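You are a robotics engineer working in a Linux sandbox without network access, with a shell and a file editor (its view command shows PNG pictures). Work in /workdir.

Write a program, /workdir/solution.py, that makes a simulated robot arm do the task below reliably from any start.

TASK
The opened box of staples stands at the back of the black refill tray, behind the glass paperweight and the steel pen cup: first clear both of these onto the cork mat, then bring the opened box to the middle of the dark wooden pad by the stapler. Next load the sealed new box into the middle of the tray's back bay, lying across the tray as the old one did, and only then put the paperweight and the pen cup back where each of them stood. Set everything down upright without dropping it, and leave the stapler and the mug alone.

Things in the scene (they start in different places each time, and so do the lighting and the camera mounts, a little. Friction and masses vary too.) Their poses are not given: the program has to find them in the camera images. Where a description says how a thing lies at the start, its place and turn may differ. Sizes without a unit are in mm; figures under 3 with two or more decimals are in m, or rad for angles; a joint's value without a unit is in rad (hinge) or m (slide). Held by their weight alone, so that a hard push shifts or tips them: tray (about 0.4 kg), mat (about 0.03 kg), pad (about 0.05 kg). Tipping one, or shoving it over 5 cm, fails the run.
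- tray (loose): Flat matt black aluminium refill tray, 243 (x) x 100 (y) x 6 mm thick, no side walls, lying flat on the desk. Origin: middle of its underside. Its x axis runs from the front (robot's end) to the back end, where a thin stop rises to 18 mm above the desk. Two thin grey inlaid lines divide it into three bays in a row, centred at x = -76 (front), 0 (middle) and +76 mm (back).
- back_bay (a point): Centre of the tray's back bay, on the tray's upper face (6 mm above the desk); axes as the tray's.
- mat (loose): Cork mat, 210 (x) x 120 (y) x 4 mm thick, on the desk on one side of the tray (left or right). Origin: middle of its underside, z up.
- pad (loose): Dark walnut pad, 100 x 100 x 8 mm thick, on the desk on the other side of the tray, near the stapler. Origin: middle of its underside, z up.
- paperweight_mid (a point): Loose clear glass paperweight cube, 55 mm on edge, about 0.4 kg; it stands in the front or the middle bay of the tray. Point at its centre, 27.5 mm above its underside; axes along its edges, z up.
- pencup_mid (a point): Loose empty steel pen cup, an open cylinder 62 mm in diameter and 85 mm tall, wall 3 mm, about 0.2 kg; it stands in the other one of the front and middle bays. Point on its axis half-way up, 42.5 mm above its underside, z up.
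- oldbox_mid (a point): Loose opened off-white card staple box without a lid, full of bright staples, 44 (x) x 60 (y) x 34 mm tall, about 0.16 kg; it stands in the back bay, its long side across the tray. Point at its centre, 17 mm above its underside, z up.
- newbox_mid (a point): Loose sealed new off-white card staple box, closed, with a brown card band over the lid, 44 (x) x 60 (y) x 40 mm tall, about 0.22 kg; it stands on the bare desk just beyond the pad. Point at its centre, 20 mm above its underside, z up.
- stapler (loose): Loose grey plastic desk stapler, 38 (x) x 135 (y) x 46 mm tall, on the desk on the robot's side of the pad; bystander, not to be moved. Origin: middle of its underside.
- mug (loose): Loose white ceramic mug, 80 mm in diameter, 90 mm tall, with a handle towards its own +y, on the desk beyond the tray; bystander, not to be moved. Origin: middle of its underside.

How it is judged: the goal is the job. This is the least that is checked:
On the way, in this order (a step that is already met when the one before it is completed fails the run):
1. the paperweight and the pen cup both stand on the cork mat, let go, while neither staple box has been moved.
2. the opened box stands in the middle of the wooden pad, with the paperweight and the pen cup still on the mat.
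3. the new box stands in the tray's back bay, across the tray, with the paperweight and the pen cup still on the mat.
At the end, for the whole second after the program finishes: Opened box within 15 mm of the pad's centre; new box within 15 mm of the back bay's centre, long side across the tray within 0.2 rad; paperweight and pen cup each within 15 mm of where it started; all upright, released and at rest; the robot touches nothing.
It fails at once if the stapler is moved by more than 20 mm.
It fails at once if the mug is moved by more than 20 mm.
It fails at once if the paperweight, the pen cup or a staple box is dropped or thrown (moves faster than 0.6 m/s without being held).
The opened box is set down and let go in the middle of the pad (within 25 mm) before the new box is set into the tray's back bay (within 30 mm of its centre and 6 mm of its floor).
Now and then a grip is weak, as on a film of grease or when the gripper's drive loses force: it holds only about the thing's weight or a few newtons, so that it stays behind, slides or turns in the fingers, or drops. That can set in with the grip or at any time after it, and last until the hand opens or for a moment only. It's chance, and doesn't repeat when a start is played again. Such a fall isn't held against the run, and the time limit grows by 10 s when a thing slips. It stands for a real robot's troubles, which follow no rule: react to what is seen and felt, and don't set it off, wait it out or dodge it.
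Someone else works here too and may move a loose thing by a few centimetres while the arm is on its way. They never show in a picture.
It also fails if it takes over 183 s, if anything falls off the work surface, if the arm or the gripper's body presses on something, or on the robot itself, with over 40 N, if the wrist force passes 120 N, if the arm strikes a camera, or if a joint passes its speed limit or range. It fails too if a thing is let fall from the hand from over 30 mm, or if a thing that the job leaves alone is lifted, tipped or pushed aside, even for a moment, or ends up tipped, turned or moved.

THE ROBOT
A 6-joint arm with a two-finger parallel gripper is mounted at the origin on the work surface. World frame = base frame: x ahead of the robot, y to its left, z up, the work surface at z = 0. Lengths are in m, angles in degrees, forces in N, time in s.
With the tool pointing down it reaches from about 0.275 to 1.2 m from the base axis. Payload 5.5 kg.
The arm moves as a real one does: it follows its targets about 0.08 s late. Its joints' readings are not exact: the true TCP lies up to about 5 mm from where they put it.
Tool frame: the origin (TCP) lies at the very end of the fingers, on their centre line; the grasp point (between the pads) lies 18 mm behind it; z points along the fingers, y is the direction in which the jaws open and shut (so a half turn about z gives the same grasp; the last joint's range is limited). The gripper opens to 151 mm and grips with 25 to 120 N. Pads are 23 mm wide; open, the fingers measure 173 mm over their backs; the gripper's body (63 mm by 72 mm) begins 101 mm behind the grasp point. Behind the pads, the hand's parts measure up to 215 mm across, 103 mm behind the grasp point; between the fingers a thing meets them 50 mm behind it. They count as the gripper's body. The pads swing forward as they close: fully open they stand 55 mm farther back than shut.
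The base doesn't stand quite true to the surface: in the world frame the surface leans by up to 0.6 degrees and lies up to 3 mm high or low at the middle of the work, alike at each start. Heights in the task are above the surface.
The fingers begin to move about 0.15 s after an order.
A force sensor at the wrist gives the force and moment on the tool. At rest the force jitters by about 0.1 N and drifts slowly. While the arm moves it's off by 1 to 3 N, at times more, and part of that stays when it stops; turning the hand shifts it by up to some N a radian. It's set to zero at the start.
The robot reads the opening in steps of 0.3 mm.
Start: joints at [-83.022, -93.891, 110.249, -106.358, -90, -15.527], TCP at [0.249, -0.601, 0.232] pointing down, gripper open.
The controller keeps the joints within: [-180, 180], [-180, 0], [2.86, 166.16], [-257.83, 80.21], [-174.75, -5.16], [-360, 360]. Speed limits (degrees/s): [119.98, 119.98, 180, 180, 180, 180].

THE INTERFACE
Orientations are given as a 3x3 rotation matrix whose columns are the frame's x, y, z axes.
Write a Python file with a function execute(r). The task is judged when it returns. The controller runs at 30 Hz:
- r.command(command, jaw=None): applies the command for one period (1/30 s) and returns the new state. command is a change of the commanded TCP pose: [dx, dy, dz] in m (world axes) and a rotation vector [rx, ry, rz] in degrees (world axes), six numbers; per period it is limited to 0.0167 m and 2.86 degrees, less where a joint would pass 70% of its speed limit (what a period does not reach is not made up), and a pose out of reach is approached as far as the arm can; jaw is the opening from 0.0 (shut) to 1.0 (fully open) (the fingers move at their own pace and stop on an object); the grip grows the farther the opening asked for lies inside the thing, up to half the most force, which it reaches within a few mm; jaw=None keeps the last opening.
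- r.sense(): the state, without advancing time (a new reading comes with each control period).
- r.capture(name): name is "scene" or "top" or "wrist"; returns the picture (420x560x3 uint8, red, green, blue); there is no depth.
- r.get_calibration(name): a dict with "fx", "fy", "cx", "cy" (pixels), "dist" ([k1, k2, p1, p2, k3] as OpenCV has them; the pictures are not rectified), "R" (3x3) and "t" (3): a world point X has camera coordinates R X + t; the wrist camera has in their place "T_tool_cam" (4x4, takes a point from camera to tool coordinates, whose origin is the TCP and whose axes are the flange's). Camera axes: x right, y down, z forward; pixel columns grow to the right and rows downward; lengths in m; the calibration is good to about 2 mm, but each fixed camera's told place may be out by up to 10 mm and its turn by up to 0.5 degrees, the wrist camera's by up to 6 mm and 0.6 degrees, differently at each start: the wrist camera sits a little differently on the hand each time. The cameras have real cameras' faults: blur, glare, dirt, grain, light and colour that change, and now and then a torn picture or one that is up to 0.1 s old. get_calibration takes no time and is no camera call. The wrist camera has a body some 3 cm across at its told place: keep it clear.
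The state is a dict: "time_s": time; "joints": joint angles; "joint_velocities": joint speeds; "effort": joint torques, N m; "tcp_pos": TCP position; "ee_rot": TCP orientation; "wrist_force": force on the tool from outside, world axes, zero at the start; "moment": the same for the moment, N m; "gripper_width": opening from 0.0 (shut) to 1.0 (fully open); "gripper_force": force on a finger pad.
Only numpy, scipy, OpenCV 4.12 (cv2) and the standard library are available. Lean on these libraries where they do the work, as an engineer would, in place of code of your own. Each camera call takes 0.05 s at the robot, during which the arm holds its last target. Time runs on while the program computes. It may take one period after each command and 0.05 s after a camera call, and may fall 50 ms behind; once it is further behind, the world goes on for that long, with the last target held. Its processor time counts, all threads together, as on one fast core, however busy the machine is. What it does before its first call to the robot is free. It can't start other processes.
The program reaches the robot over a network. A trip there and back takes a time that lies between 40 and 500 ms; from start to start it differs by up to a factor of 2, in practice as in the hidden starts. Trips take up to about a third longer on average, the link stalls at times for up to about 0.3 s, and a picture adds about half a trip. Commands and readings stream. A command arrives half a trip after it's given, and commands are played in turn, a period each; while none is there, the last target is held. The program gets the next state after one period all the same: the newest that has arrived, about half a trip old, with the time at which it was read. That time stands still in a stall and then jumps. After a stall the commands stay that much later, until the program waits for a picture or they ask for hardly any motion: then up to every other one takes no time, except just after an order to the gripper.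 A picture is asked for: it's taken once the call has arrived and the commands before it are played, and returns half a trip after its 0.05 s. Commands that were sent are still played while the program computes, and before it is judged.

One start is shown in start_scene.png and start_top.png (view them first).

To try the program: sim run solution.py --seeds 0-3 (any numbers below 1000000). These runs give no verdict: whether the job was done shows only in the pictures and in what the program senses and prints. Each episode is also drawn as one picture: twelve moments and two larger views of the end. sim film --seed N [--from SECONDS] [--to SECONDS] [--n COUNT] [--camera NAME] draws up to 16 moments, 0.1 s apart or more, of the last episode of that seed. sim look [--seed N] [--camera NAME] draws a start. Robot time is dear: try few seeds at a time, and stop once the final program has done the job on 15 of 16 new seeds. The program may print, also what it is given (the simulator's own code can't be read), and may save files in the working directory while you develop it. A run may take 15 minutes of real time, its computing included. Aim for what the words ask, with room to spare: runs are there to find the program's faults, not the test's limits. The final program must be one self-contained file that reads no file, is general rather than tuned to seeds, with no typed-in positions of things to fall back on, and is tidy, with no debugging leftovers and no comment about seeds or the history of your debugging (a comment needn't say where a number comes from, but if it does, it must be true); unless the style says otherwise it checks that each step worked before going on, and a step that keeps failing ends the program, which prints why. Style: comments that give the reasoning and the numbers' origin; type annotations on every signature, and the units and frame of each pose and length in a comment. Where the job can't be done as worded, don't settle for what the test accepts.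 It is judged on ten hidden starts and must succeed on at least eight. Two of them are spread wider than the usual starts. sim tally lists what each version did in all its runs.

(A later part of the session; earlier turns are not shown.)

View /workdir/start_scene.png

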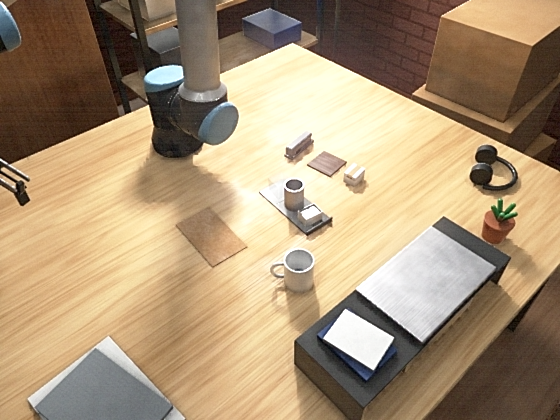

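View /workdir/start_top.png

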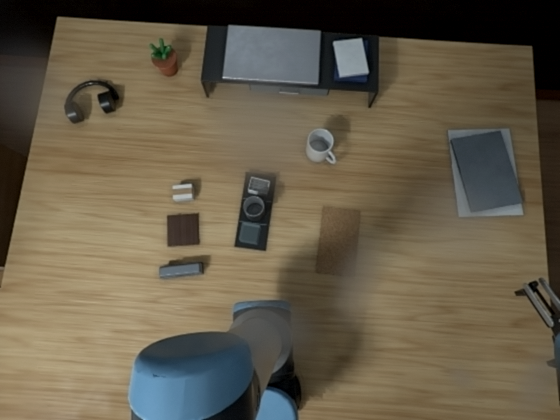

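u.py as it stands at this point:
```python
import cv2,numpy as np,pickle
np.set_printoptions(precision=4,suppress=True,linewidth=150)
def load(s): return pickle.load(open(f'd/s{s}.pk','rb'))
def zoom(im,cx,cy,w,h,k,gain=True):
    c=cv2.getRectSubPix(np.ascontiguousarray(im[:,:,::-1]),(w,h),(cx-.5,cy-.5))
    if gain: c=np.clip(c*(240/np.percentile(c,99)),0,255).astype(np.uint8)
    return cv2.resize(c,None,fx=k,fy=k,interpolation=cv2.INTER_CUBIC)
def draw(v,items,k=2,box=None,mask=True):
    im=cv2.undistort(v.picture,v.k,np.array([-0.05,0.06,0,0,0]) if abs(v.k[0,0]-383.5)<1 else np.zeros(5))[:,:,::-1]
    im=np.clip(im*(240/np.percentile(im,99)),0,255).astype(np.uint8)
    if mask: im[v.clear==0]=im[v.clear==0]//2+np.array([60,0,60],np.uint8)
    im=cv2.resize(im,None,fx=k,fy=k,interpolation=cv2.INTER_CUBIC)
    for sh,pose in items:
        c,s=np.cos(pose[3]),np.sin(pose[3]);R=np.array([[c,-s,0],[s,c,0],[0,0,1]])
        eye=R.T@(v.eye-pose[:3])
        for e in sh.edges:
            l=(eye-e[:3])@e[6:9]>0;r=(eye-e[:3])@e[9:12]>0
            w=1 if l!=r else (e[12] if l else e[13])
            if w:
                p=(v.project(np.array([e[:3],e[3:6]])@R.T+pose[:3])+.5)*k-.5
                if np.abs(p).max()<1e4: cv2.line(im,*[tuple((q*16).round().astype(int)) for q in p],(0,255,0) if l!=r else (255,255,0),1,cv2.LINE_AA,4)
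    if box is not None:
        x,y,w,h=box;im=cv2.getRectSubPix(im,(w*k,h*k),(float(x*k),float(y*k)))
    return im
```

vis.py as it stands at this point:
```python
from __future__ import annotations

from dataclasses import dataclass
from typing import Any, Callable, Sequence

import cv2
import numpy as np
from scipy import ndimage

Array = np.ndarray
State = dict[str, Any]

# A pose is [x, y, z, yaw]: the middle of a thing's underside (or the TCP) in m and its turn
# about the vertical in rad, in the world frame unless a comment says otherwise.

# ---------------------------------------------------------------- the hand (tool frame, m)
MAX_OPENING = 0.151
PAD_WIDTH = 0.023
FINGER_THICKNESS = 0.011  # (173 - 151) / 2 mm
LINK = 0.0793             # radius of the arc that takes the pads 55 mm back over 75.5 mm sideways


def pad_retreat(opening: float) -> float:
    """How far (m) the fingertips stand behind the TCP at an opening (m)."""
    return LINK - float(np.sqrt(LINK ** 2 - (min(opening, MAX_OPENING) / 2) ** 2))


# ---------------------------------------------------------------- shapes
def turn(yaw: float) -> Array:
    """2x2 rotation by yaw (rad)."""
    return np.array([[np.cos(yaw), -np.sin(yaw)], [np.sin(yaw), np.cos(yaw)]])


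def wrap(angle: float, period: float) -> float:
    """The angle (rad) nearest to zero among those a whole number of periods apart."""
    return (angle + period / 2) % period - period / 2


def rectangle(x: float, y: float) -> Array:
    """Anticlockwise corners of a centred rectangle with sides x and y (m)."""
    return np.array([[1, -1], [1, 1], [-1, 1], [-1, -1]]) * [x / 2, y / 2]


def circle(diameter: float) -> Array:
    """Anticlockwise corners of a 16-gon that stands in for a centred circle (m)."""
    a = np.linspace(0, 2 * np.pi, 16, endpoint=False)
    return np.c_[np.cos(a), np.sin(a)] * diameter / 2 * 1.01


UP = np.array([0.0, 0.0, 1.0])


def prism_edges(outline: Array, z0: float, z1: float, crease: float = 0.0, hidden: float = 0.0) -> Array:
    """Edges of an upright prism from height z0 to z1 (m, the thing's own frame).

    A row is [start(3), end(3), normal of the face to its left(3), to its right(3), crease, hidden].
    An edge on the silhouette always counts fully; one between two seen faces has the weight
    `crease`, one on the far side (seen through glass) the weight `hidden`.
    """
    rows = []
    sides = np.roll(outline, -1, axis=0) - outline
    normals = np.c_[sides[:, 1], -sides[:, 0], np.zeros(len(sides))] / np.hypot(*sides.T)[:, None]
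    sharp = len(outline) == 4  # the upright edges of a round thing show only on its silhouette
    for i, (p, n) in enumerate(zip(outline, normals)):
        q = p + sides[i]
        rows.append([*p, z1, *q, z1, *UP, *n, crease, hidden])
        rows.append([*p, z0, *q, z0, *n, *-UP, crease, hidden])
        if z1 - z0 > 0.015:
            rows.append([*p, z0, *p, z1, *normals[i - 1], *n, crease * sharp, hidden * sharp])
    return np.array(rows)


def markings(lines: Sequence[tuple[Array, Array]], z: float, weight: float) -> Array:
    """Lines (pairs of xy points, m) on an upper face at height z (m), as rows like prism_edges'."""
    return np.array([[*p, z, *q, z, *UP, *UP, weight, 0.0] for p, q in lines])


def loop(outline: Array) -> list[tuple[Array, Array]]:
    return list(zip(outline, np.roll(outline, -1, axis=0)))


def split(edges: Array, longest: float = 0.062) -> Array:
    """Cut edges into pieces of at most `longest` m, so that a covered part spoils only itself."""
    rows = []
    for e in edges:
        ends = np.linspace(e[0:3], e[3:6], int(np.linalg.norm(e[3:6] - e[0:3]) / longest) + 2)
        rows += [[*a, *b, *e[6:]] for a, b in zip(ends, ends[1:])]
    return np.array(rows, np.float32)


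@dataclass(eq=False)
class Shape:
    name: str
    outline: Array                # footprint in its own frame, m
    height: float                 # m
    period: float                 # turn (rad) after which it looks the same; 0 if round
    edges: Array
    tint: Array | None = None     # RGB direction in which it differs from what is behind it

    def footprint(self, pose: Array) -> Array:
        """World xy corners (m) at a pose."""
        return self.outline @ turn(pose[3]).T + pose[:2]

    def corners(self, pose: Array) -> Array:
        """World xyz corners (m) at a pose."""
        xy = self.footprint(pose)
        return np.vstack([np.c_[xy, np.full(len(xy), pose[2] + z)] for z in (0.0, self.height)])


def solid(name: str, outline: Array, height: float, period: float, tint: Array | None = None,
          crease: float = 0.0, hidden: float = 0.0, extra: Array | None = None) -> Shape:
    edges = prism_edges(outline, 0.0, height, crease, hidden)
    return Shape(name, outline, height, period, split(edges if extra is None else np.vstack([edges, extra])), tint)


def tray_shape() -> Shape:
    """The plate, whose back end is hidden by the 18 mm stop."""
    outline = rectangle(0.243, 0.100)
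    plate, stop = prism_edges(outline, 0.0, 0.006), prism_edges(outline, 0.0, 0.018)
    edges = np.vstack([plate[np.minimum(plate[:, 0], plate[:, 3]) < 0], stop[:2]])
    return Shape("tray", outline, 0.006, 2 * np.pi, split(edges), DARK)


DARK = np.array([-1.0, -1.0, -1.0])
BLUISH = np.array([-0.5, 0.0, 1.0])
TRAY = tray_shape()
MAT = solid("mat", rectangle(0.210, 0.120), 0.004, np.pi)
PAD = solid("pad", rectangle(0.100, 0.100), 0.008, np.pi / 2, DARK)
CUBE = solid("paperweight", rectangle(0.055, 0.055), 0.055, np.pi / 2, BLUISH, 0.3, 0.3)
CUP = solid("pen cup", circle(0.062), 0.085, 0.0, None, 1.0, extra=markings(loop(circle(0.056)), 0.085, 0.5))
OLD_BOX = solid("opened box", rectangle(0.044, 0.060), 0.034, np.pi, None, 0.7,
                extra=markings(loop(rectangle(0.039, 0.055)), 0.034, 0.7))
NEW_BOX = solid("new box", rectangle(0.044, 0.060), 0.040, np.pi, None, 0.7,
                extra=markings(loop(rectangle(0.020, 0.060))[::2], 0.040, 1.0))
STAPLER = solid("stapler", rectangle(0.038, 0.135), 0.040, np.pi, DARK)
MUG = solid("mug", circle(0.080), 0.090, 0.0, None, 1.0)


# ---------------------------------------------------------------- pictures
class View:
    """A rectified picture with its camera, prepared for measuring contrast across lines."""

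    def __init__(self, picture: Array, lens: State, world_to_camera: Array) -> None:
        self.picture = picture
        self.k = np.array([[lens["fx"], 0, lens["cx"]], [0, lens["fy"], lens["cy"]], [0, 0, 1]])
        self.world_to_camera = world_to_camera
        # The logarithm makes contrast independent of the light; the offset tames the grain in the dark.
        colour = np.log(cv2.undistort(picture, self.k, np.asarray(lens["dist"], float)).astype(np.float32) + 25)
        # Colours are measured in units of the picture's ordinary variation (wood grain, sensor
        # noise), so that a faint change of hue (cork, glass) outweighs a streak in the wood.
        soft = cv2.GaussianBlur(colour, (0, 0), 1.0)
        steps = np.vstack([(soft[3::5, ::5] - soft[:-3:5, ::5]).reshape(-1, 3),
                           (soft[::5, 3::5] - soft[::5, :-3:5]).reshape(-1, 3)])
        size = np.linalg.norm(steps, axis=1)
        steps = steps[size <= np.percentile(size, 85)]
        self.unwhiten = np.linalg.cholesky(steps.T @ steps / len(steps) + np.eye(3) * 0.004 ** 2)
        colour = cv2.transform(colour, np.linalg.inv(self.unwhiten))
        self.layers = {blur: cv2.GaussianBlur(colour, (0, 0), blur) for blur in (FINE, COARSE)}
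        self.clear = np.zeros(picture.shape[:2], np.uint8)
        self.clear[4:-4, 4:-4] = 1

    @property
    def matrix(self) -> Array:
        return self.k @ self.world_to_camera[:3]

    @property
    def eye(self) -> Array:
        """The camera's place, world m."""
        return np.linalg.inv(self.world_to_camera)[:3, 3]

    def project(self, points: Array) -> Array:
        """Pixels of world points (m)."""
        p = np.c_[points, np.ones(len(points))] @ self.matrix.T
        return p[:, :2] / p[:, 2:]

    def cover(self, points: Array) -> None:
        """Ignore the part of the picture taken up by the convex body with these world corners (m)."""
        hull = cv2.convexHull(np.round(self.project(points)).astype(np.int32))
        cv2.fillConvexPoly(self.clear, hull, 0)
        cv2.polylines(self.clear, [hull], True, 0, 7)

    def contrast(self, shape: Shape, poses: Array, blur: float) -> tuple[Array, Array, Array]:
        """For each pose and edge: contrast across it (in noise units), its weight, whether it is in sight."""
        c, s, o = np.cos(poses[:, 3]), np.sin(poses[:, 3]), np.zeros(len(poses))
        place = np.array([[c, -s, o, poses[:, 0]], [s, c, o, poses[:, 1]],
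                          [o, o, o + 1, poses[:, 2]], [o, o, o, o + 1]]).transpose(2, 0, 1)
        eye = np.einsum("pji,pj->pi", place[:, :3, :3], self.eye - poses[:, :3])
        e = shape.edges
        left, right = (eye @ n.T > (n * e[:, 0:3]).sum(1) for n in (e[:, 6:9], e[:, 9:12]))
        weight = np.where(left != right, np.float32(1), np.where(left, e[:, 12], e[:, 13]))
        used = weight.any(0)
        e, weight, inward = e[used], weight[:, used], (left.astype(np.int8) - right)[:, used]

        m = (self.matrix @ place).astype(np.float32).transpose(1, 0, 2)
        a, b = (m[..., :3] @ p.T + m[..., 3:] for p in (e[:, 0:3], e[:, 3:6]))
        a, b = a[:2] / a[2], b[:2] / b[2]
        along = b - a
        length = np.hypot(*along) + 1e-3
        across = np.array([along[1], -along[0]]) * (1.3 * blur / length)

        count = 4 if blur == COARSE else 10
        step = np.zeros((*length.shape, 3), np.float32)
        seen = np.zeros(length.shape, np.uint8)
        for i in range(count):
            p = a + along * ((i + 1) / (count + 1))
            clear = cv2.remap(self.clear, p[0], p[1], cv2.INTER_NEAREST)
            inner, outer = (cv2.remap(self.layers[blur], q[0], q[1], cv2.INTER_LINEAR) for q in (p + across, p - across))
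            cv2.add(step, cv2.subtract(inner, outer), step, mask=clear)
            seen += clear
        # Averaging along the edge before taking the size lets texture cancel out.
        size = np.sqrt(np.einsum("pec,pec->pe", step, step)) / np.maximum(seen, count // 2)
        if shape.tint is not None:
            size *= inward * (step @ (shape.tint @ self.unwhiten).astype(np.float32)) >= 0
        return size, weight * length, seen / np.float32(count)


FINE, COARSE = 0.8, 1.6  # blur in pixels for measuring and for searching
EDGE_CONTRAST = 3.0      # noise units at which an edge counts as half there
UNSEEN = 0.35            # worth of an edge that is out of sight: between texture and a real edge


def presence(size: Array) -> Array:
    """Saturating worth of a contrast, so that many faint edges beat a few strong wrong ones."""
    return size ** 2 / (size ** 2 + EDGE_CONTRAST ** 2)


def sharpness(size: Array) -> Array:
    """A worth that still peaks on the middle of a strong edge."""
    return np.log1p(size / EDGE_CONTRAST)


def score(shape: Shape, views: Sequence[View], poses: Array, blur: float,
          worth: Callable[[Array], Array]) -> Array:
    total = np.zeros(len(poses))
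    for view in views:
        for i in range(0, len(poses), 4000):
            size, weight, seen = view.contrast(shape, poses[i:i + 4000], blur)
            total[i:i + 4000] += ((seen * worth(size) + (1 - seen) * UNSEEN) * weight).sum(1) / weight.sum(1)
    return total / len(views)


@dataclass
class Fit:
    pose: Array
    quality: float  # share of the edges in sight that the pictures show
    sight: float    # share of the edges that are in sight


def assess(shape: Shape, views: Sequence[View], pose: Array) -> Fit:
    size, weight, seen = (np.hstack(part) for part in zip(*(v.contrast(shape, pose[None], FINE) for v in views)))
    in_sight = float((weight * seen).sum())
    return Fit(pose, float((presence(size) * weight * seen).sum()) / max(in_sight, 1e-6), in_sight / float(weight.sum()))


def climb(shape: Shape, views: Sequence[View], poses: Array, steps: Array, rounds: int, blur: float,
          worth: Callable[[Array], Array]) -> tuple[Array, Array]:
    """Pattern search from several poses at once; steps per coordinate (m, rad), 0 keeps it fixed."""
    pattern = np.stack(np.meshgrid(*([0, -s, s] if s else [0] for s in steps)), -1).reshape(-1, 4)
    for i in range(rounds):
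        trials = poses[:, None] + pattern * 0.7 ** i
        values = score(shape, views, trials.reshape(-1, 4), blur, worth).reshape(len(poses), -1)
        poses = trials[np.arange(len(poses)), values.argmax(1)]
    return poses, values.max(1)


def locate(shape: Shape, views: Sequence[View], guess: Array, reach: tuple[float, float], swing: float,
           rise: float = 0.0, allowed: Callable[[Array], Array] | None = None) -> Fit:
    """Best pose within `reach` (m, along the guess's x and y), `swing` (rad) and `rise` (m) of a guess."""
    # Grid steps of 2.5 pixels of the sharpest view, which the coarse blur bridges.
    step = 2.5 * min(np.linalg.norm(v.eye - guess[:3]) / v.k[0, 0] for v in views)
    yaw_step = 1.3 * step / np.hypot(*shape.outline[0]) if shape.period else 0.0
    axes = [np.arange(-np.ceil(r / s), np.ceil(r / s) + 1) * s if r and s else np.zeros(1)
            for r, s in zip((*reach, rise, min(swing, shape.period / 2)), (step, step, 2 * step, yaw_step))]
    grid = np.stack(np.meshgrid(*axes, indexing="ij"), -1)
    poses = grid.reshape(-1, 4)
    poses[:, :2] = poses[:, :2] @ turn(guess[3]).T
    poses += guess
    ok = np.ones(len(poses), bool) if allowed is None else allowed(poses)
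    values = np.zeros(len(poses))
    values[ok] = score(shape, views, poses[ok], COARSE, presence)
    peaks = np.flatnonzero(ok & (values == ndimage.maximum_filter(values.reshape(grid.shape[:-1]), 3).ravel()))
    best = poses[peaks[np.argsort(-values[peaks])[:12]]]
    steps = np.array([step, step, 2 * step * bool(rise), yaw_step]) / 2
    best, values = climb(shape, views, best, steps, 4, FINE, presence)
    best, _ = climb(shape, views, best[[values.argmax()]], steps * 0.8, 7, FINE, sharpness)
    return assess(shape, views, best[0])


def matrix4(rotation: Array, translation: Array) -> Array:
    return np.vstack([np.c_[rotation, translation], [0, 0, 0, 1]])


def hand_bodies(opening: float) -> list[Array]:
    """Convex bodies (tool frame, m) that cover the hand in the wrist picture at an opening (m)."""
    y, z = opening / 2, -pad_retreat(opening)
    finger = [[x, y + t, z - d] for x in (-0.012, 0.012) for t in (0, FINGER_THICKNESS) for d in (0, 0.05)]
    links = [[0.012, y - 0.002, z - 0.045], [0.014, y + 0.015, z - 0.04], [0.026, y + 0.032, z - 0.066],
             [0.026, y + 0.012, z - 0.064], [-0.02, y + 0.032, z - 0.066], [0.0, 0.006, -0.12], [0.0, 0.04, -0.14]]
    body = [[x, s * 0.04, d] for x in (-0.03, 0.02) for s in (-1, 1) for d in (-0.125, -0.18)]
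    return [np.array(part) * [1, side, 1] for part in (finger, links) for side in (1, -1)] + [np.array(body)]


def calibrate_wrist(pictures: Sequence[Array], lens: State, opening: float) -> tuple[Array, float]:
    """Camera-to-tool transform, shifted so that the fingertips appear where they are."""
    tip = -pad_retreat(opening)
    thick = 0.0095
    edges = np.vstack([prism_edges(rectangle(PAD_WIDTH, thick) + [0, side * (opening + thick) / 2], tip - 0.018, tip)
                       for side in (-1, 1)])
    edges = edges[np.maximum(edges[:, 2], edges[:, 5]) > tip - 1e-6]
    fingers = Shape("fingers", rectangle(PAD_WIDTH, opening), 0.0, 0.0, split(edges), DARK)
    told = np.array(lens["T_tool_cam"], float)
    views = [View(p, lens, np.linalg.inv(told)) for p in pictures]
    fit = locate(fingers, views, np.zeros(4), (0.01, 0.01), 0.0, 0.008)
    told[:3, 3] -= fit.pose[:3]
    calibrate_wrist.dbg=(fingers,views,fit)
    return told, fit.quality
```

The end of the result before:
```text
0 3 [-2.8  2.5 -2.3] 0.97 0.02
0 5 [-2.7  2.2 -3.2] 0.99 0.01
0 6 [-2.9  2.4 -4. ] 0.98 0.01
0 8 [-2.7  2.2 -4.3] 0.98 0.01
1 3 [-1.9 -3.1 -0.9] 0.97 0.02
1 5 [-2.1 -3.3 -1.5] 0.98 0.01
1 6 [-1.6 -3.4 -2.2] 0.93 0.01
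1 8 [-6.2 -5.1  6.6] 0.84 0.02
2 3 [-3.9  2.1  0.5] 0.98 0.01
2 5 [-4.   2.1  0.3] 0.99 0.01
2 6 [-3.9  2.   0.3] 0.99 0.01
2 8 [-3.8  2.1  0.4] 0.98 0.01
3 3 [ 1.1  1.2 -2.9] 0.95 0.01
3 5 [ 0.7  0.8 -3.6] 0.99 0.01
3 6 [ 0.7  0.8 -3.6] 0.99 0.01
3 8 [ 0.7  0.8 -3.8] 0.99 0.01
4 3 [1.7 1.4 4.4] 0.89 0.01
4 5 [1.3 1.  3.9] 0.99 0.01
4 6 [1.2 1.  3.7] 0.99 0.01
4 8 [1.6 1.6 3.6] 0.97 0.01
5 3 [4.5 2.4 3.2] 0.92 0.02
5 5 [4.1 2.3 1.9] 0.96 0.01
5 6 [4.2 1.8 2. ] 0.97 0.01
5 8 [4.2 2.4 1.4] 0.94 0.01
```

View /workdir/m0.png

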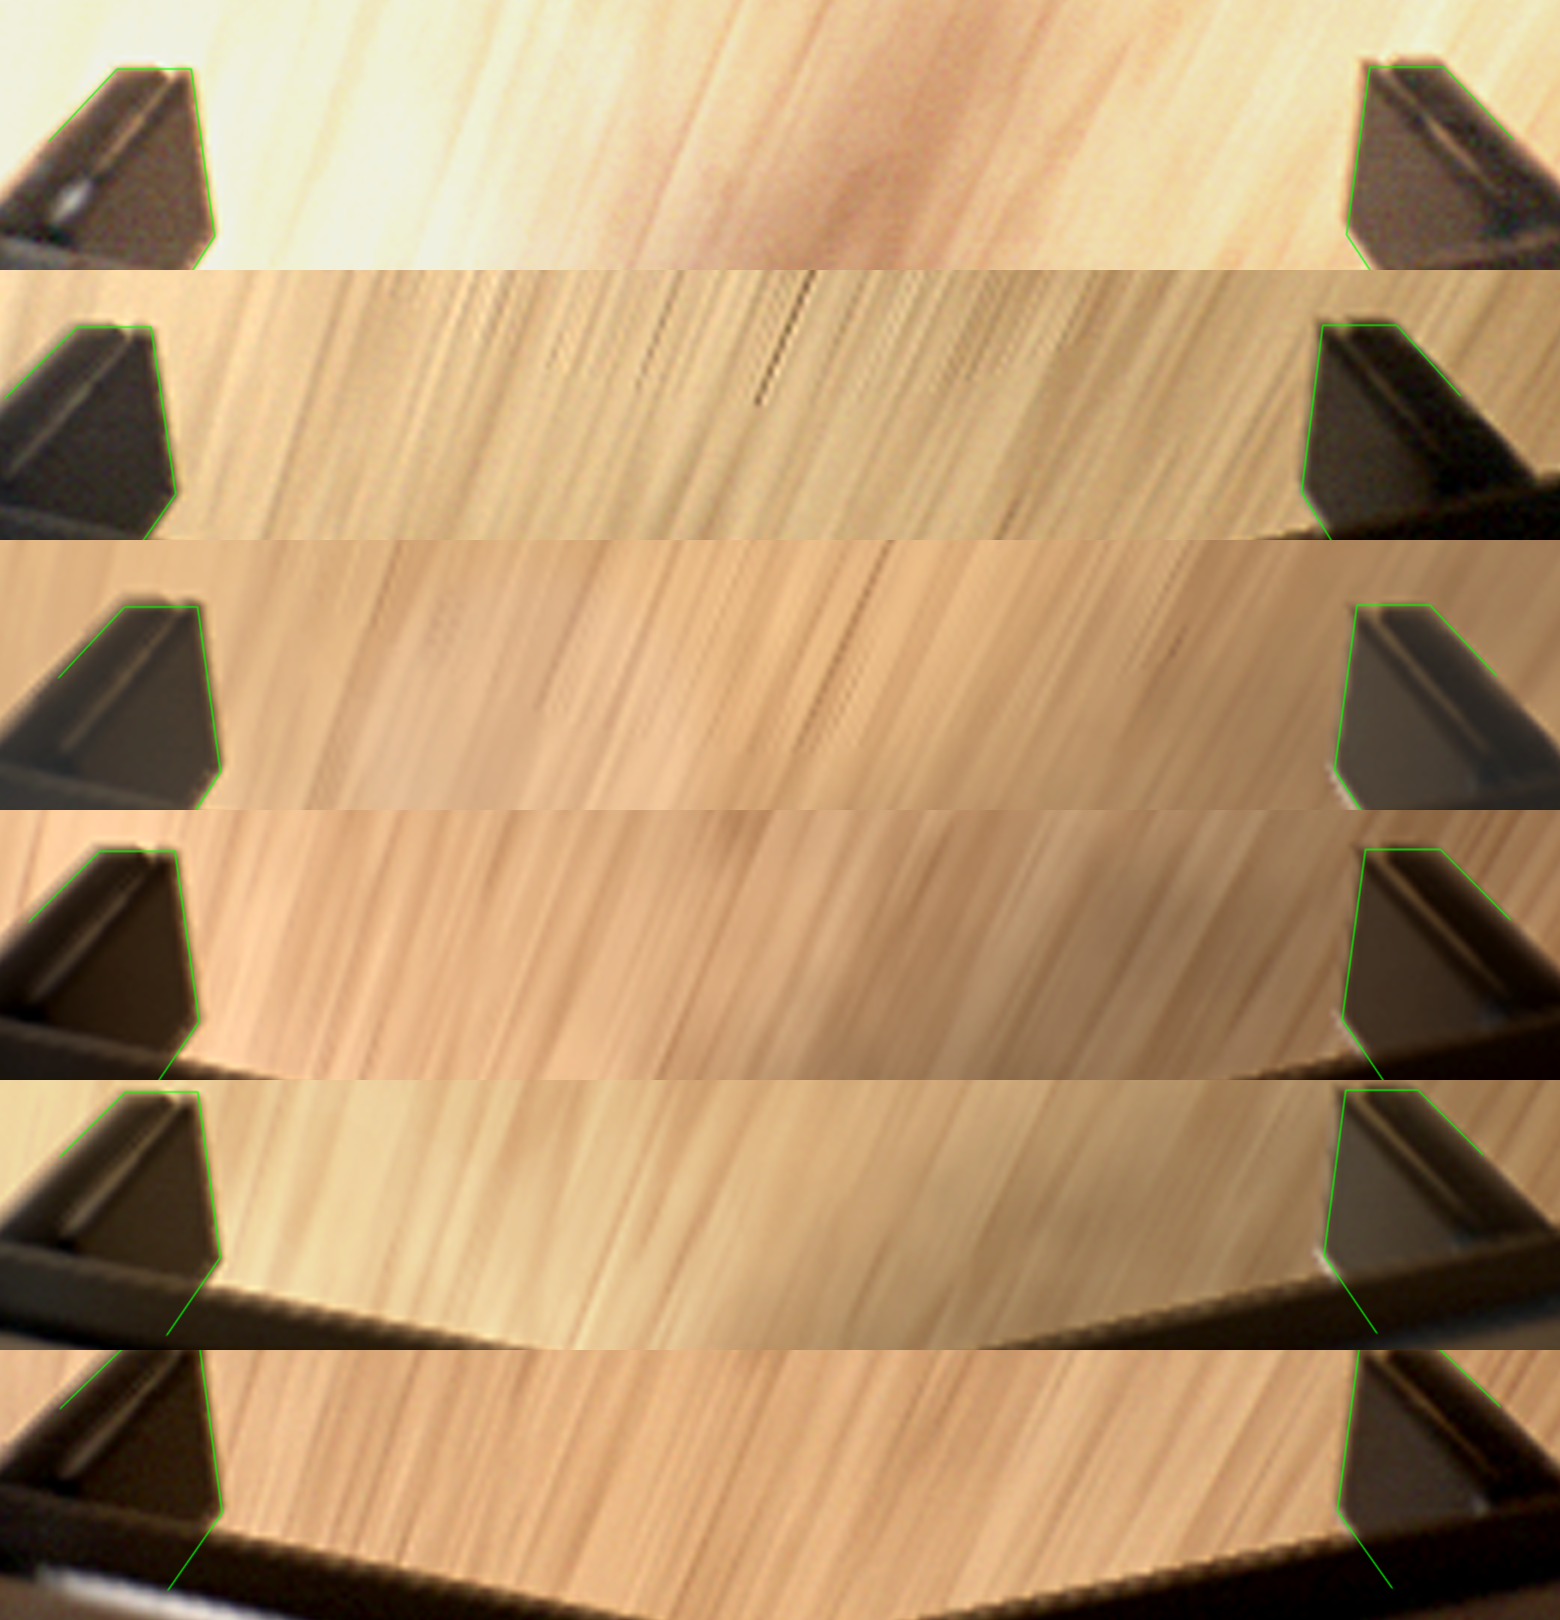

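```bash
cd /workdir; sed -i 's/thick = 0.0095/thick = 0.0105/; s/tip - 0.018, tip)/tip - 0.016, tip)/' vis.py; cat >> u.py <<'E'
from vis import *
def wview(cal,T,rec):
    s=rec[2];tool=matrix4(s['ee_rot'],s['tcp_pos'])
    v=View(rec[1],cal['wrist'],np.linalg.inv(tool@T))
    for b in hand_bodies(s['gripper_width']*.151): v.cover(b@tool[:3,:3].T+tool[:3,3])
    return v
def fview(cal,rec):
    c=cal[rec[0]];return View(rec[1],c,matrix4(c['R'],c['t']))
def pf(n,f,t=0): print(f'  {n:12s}',(f.pose[:3]*1e3).round(1),round(np.degrees(f.pose[3]),1),'q %.2f s %.2f t %.2f'%(f.quality,f.sight,t))
E
cat > t2.py <<'E'
from u import *;import time
cv2.setNumThreads(1)
ims=[];ims2=[]
for s in range(6):
    cal,log,tr=load(s);print(s)
    T,q=calibrate_wrist([log[3][1]],cal['wrist'],.151)
    t=time.time();top=fview(cal,log[0]);print(time.time()-t)
    items=[]
    def L(sh,vs,*a,**k):
        t=time.time();f=locate(sh,vs,*a,**k);pf(sh.name,f,time.time()-t);items.append((sh,f.pose));return f
    tray=L(TRAY,[top],np.array([.6,0,0,0]),(.22,.25),.8)
    tp=tray.pose
    ps=[L(PAD,[top],np.array([tp[0],tp[1]+k*.27,0,0]),(.17,.14),1) for k in (1,-1)]
    k=1 if ps[0].quality>ps[1].quality else -1
    pad=ps[k<0].pose
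    L(MAT,[top],np.array([tp[0],tp[1]-k*.27,0,0]),(.17,.14),.7)
    L(NEW_BOX,[top],np.array([pad[0]+.14,pad[1],0,0]),(.07,.09),1.6)
    L(STAPLER,[top],np.array([pad[0]-.14,pad[1],0,0]),(.07,.09),.8)
    L(MUG,[top],np.array([tp[0]+.27,tp[1],0,0]),(.12,.25),0)
    ims.append(draw(top,items,3,(290,205,240,200)))
    first=list(items);items=[]
    vs=[wview(cal,T,log[i]) for i in (4,5,6,7,8)]
    for sh,p in first:
        if sh is PAD and p is not pad or sh is MUG: continue
        L(sh,vs,p,(.025,.025),.1,.01)
    tp=items[0][1]
    for sh in (CUBE,CUP):
        for bx in (-.076,0):
            L(sh,vs[2:4],np.r_[tp[:2]+turn(tp[3])@[bx,0],tp[2]+.006,tp[3]],(.02,.025),1)
    L(OLD_BOX,vs[2:4],np.r_[tp[:2]+turn(tp[3])@[.076,0],tp[2]+.006,tp[3]],(.02,.025),.5)
    ims2.append(draw(vs[2],items,2,(280,160,500,320)))
cv2.imwrite('m0.png',np.vstack([np.hstack(ims[:3]),np.hstack(ims[3:])]))
cv2.imwrite('m1.png',np.vstack([np.hstack(ims2[i:i+2]) for i in (0,2,4)]))
E
OMP_NUM_THREADS=1 python3 t2.py
```

View /workdir/m0.png

View /workdir/m1.png

```text
0
0.006949186325073242
  tray         [539.2 -45.8   0. ] -14.2 q 0.99 s 1.00 t 0.38
  pad          [490.  230.3   0. ] -8.5 q 0.95 s 1.00 t 0.08
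  pad          [ 416.7 -273.9    0. ] 3.7 q 0.43 s 1.00 t 0.07
  mat          [ 473.1 -261.2    0. ] 2.3 q 0.79 s 1.00 t 0.12
  new box      [606.2 225.8   0. ] -1.4 q 0.93 s 1.00 t 0.03
  stapler      [372.  249.4   0. ] -13.5 q 0.94 s 1.00 t 0.04
  mug          [781.4  18.6   0. ] 0.0 q 0.93 s 1.00 t 0.03
  tray         [532.8 -44.3   0. ] -13.4 q 0.95 s 0.99 t 0.18
  pad          [481.7 229.3  -1.4] -8.6 q 0.97 s 0.83 t 0.14
  mat          [ 469.7 -255.5    1.4] 4.5 q 0.80 s 0.81 t 0.19
  new box      [595.6 224.   -0.2] -0.5 q 0.73 s 0.74 t 0.15
  stapler      [365.5 246.7   0.4] -12.2 q 0.78 s 0.70 t 0.13
  paperweight  [456.2 -22.6   6. ] -6.1 q 0.78 s 1.00 t 0.03
  paperweight  [529.9 -48.3   6. ] -14.5 q 0.73 s 0.98 t 0.03
  pen cup      [473.8 -26.7   6. ] -13.4 q 0.61 s 1.00 t 0.03
  pen cup      [531.1 -46.3   6. ] -13.4 q 0.88 s 0.95 t 0.03
  opened box   [603.3 -58.6   6. ] -12.1 q 0.96 s 1.00 t 0.03
1
0.005984783172607422
  tray         [504.  128.2   0. ] 12.8 q 0.99 s 1.00 t 0.38
  pad          [431.7 334.2   0. ] 1.2 q 0.97 s 1.00 t 0.07
  pad          [ 379.3 -175.3    0. ] 1.4 q 0.40 s 1.00 t 0.07
  mat          [ 443.7 -165.5    0. ] -1.8 q 0.69 s 1.00 t 0.14
  new box      [552.3 335.6   0. ] -15.3 q 0.92 s 1.00 t 0.03
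  stapler      [317.2 330.9   0. ] 2.8 q 0.93 s 1.00 t 0.03
  mug          [788.7  75.3   0. ] 0.0 q 0.91 s 1.00 t 0.02
  tray         [505.4 115.6   1.8] 13.0 q 0.95 s 0.86 t 0.23
  pad          [433.3 321.9  -1.7] 0.4 q 0.98 s 0.73 t 0.09
  mat          [ 453.  -175.9    5.5] -1.0 q 0.70 s 0.82 t 0.26
  new box      [552.5 323.7  -1.8] -12.8 q 0.92 s 0.74 t 0.17
  stapler      [319.1 319.8  -1.9] 4.3 q 0.90 s 0.64 t 0.16
  paperweight  [446.1  82.3   7.8] 30.2 q 0.57 s 0.63 t 0.03
  paperweight  [506.9 111.6   7.8] 8.2 q 0.79 s 0.82 t 0.03
  pen cup      [434.8  96.4   7.8] 13.0 q 0.90 s 0.42 t 0.02
  pen cup      [524.8  97.2   7.8] 13.0 q 0.56 s 0.85 t 0.02
  opened box   [578.5 131.7   7.8] 18.2 q 0.98 s 1.00 t 0.03
2
0.005830287933349609
  tray         [563.9  31.3   0. ] -11.8 q 0.99 s 1.00 t 0.36
  pad          [519.7 299.2   0. ] -6.0 q 0.98 s 1.00 t 0.07
  pad          [ 442.2 -197.9    0. ] -8.5 q 0.43 s 1.00 t 0.08
  mat          [ 499.7 -195.1    0. ] -8.0 q 0.71 s 1.00 t 0.14
  new box      [641.3 288.8   0. ] -21.8 q 0.89 s 1.00 t 0.03
  stapler      [388.6 296.7   0. ] -3.4 q 0.95 s 1.00 t 0.04
  mug          [812.6  37.    0. ] 0.0 q 0.91 s 1.00 t 0.02
  tray         [553.5  25.8   0.5] -11.9 q 0.96 s 0.94 t 0.26
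  pad          [509.2 292.8  -4.6] -6.3 q 0.97 s 0.78 t 0.16
  mat          [ 508.8 -201.6    6.7] -7.6 q 0.75 s 0.85 t 0.18
  new box      [629.  280.8  -4.1] -21.8 q 0.96 s 0.73 t 0.17
  stapler      [380.1 297.3  -7.6] -2.7 q 0.93 s 0.72 t 0.12
  paperweight  [478.9  41.2   6.5] -4.6 q 0.81 s 0.97 t 0.03
  paperweight  [544.2  32.4   6.5] -46.6 q 0.61 s 1.00 t 0.03
  pen cup      [497.   42.3   6.5] -11.9 q 0.63 s 0.90 t 0.03
  pen cup      [552.9  27.1   6.5] -11.9 q 0.88 s 1.00 t 0.02
  opened box   [627.1  16.9   6.5] -13.7 q 0.99 s 1.00 t 0.03
3
0.0058557987213134766
  tray         [627.8 -45.6   0. ] 2.3 q 0.99 s 1.00 t 0.32
  pad          [562.  217.3   0. ] -0.4 q 0.98 s 1.00 t 0.07
  pad          [ 818.9 -165.5    0. ] -53.8 q 0.63 s 1.00 t 0.07
  mat          [ 598.1 -283.4    0. ] -5.6 q 0.85 s 1.00 t 0.12
  new box      [680.8 221.3   0. ] -19.3 q 0.91 s 1.00 t 0.03
  stapler      [441.9 204.8   0. ] 2.2 q 0.93 s 1.00 t 0.04
  mug          [ 825.2 -159.     0. ] 0.0 q 0.89 s 1.00 t 0.02
  tray         [622.1 -38.4   0. ] 2.4 q 0.95 s 0.71 t 0.29
  pad          [557.  223.4  -2.2] 0.2 q 0.98 s 0.82 t 0.13
  mat          [ 579.7 -249.8    1.8] -5.2 q 0.67 s 0.73 t 0.28
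  new box      [673.4 224.9  -3.2] -18.1 q 0.94 s 0.56 t 0.17
  stapler      [438.2 220.   -9.1] 4.3 q 0.90 s 0.77 t 0.11
  paperweight  [538.8 -44.7   6. ] -25.8 q 0.64 s 1.00 t 0.04
  paperweight  [621.3 -35.3   6. ] -1.0 q 0.91 s 1.00 t 0.04
  pen cup      [546.  -38.1   6. ] 2.4 q 0.94 s 1.00 t 0.02
  pen cup      [617.4 -38.    6. ] 2.4 q 0.67 s 0.90 t 0.02
  opened box   [676.4 -38.8   6. ] 3.9 q 0.90 s 0.64 t 0.04
4
0.0061910152435302734
  tray         [572.5 -31.    0. ] -12.2 q 0.99 s 1.00 t 0.39
  pad          [499.3 206.1   0. ] -0.5 q 0.97 s 1.00 t 0.08
  pad          [ 454.5 -277.     0. ] -5.1 q 0.46 s 1.00 t 0.08
  mat          [ 510.9 -273.9    0. ] -6.1 q 0.81 s 1.00 t 0.12
  new box      [614.3 208.9   0. ] -6.3 q 0.94 s 1.00 t 0.03
  stapler      [372.4 200.9   0. ] 5.7 q 0.95 s 1.00 t 0.04
  mug          [778.6 -73.6   0. ] 0.0 q 0.92 s 1.00 t 0.02
  tray         [575.1 -33.3   1.2] -11.5 q 0.96 s 0.88 t 0.23
  pad          [498.3 204.9  -2.2] -0.3 q 0.95 s 0.84 t 0.14
  mat          [ 517.1 -272.8    5.3] -4.6 q 0.76 s 0.80 t 0.21
  new box      [613.5 206.4  -2.2] -6.3 q 0.92 s 0.74 t 0.16
  stapler      [369.6 206.9  -9.1] 7.5 q 0.91 s 0.69 t 0.12
  paperweight  [502.5 -11.4   7.2] -4.4 q 0.90 s 1.00 t 0.04
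  paperweight  [576.8 -38.1   7.2] -22.0 q 0.69 s 1.00 t 0.03
  pen cup      [511.1  -2.1   7.2] -11.5 q 0.69 s 1.00 t 0.02
  pen cup      [575.5 -36.3   7.2] -11.5 q 0.94 s 1.00 t 0.02
  opened box   [650.1 -45.5   7.2] -11.6 q 0.99 s 0.82 t 0.04
5
0.006366729736328125
  tray         [538.7  95.    0. ] -6.4 q 0.99 s 1.00 t 0.35
  pad          [380.5 307.2   0. ] -7.6 q 0.40 s 1.00 t 0.07
  pad          [ 437.1 -158.8    0. ] -4.3 q 0.98 s 1.00 t 0.08
  mat          [438.4 309.8   0. ] -8.1 q 0.67 s 1.00 t 0.11
  new box      [ 557.8 -172.5    0. ] 10.9 q 0.92 s 1.00 t 0.03
  stapler      [ 308.8 -139.     0. ] -4.2 q 0.94 s 1.00 t 0.04
  mug          [ 787.1 -142.5    0. ] 0.0 q 0.90 s 1.00 t 0.03
  tray         [535.3  93.4   0. ] -6.4 q 0.92 s 0.93 t 0.19
  pad          [ 435.7 -159.9    3.9] -4.3 q 0.98 s 0.76 t 0.11
  mat          [436.1 310.7  -3.9] -8.1 q 0.85 s 0.74 t 0.18
  new box      [ 554.6 -173.9    2.3] 9.3 q 0.94 s 0.85 t 0.13
  stapler      [ 305.1 -142.2   -2.2] -4.9 q 0.85 s 0.43 t 0.12
  paperweight  [449.3 123.2   6. ] -14.8 q 0.79 s 0.50 t 0.03
  paperweight  [535.1  95.9   6. ] -7.7 q 0.89 s 0.93 t 0.03
  pen cup      [461.8 107.3   6. ] -6.4 q 0.94 s 0.56 t 0.02
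  pen cup      [548.6  82.6   6. ] -6.4 q 0.58 s 0.94 t 0.02
  opened box   [608.5  90.7   6. ] -4.4 q 0.99 s 1.00 t 0.03
```

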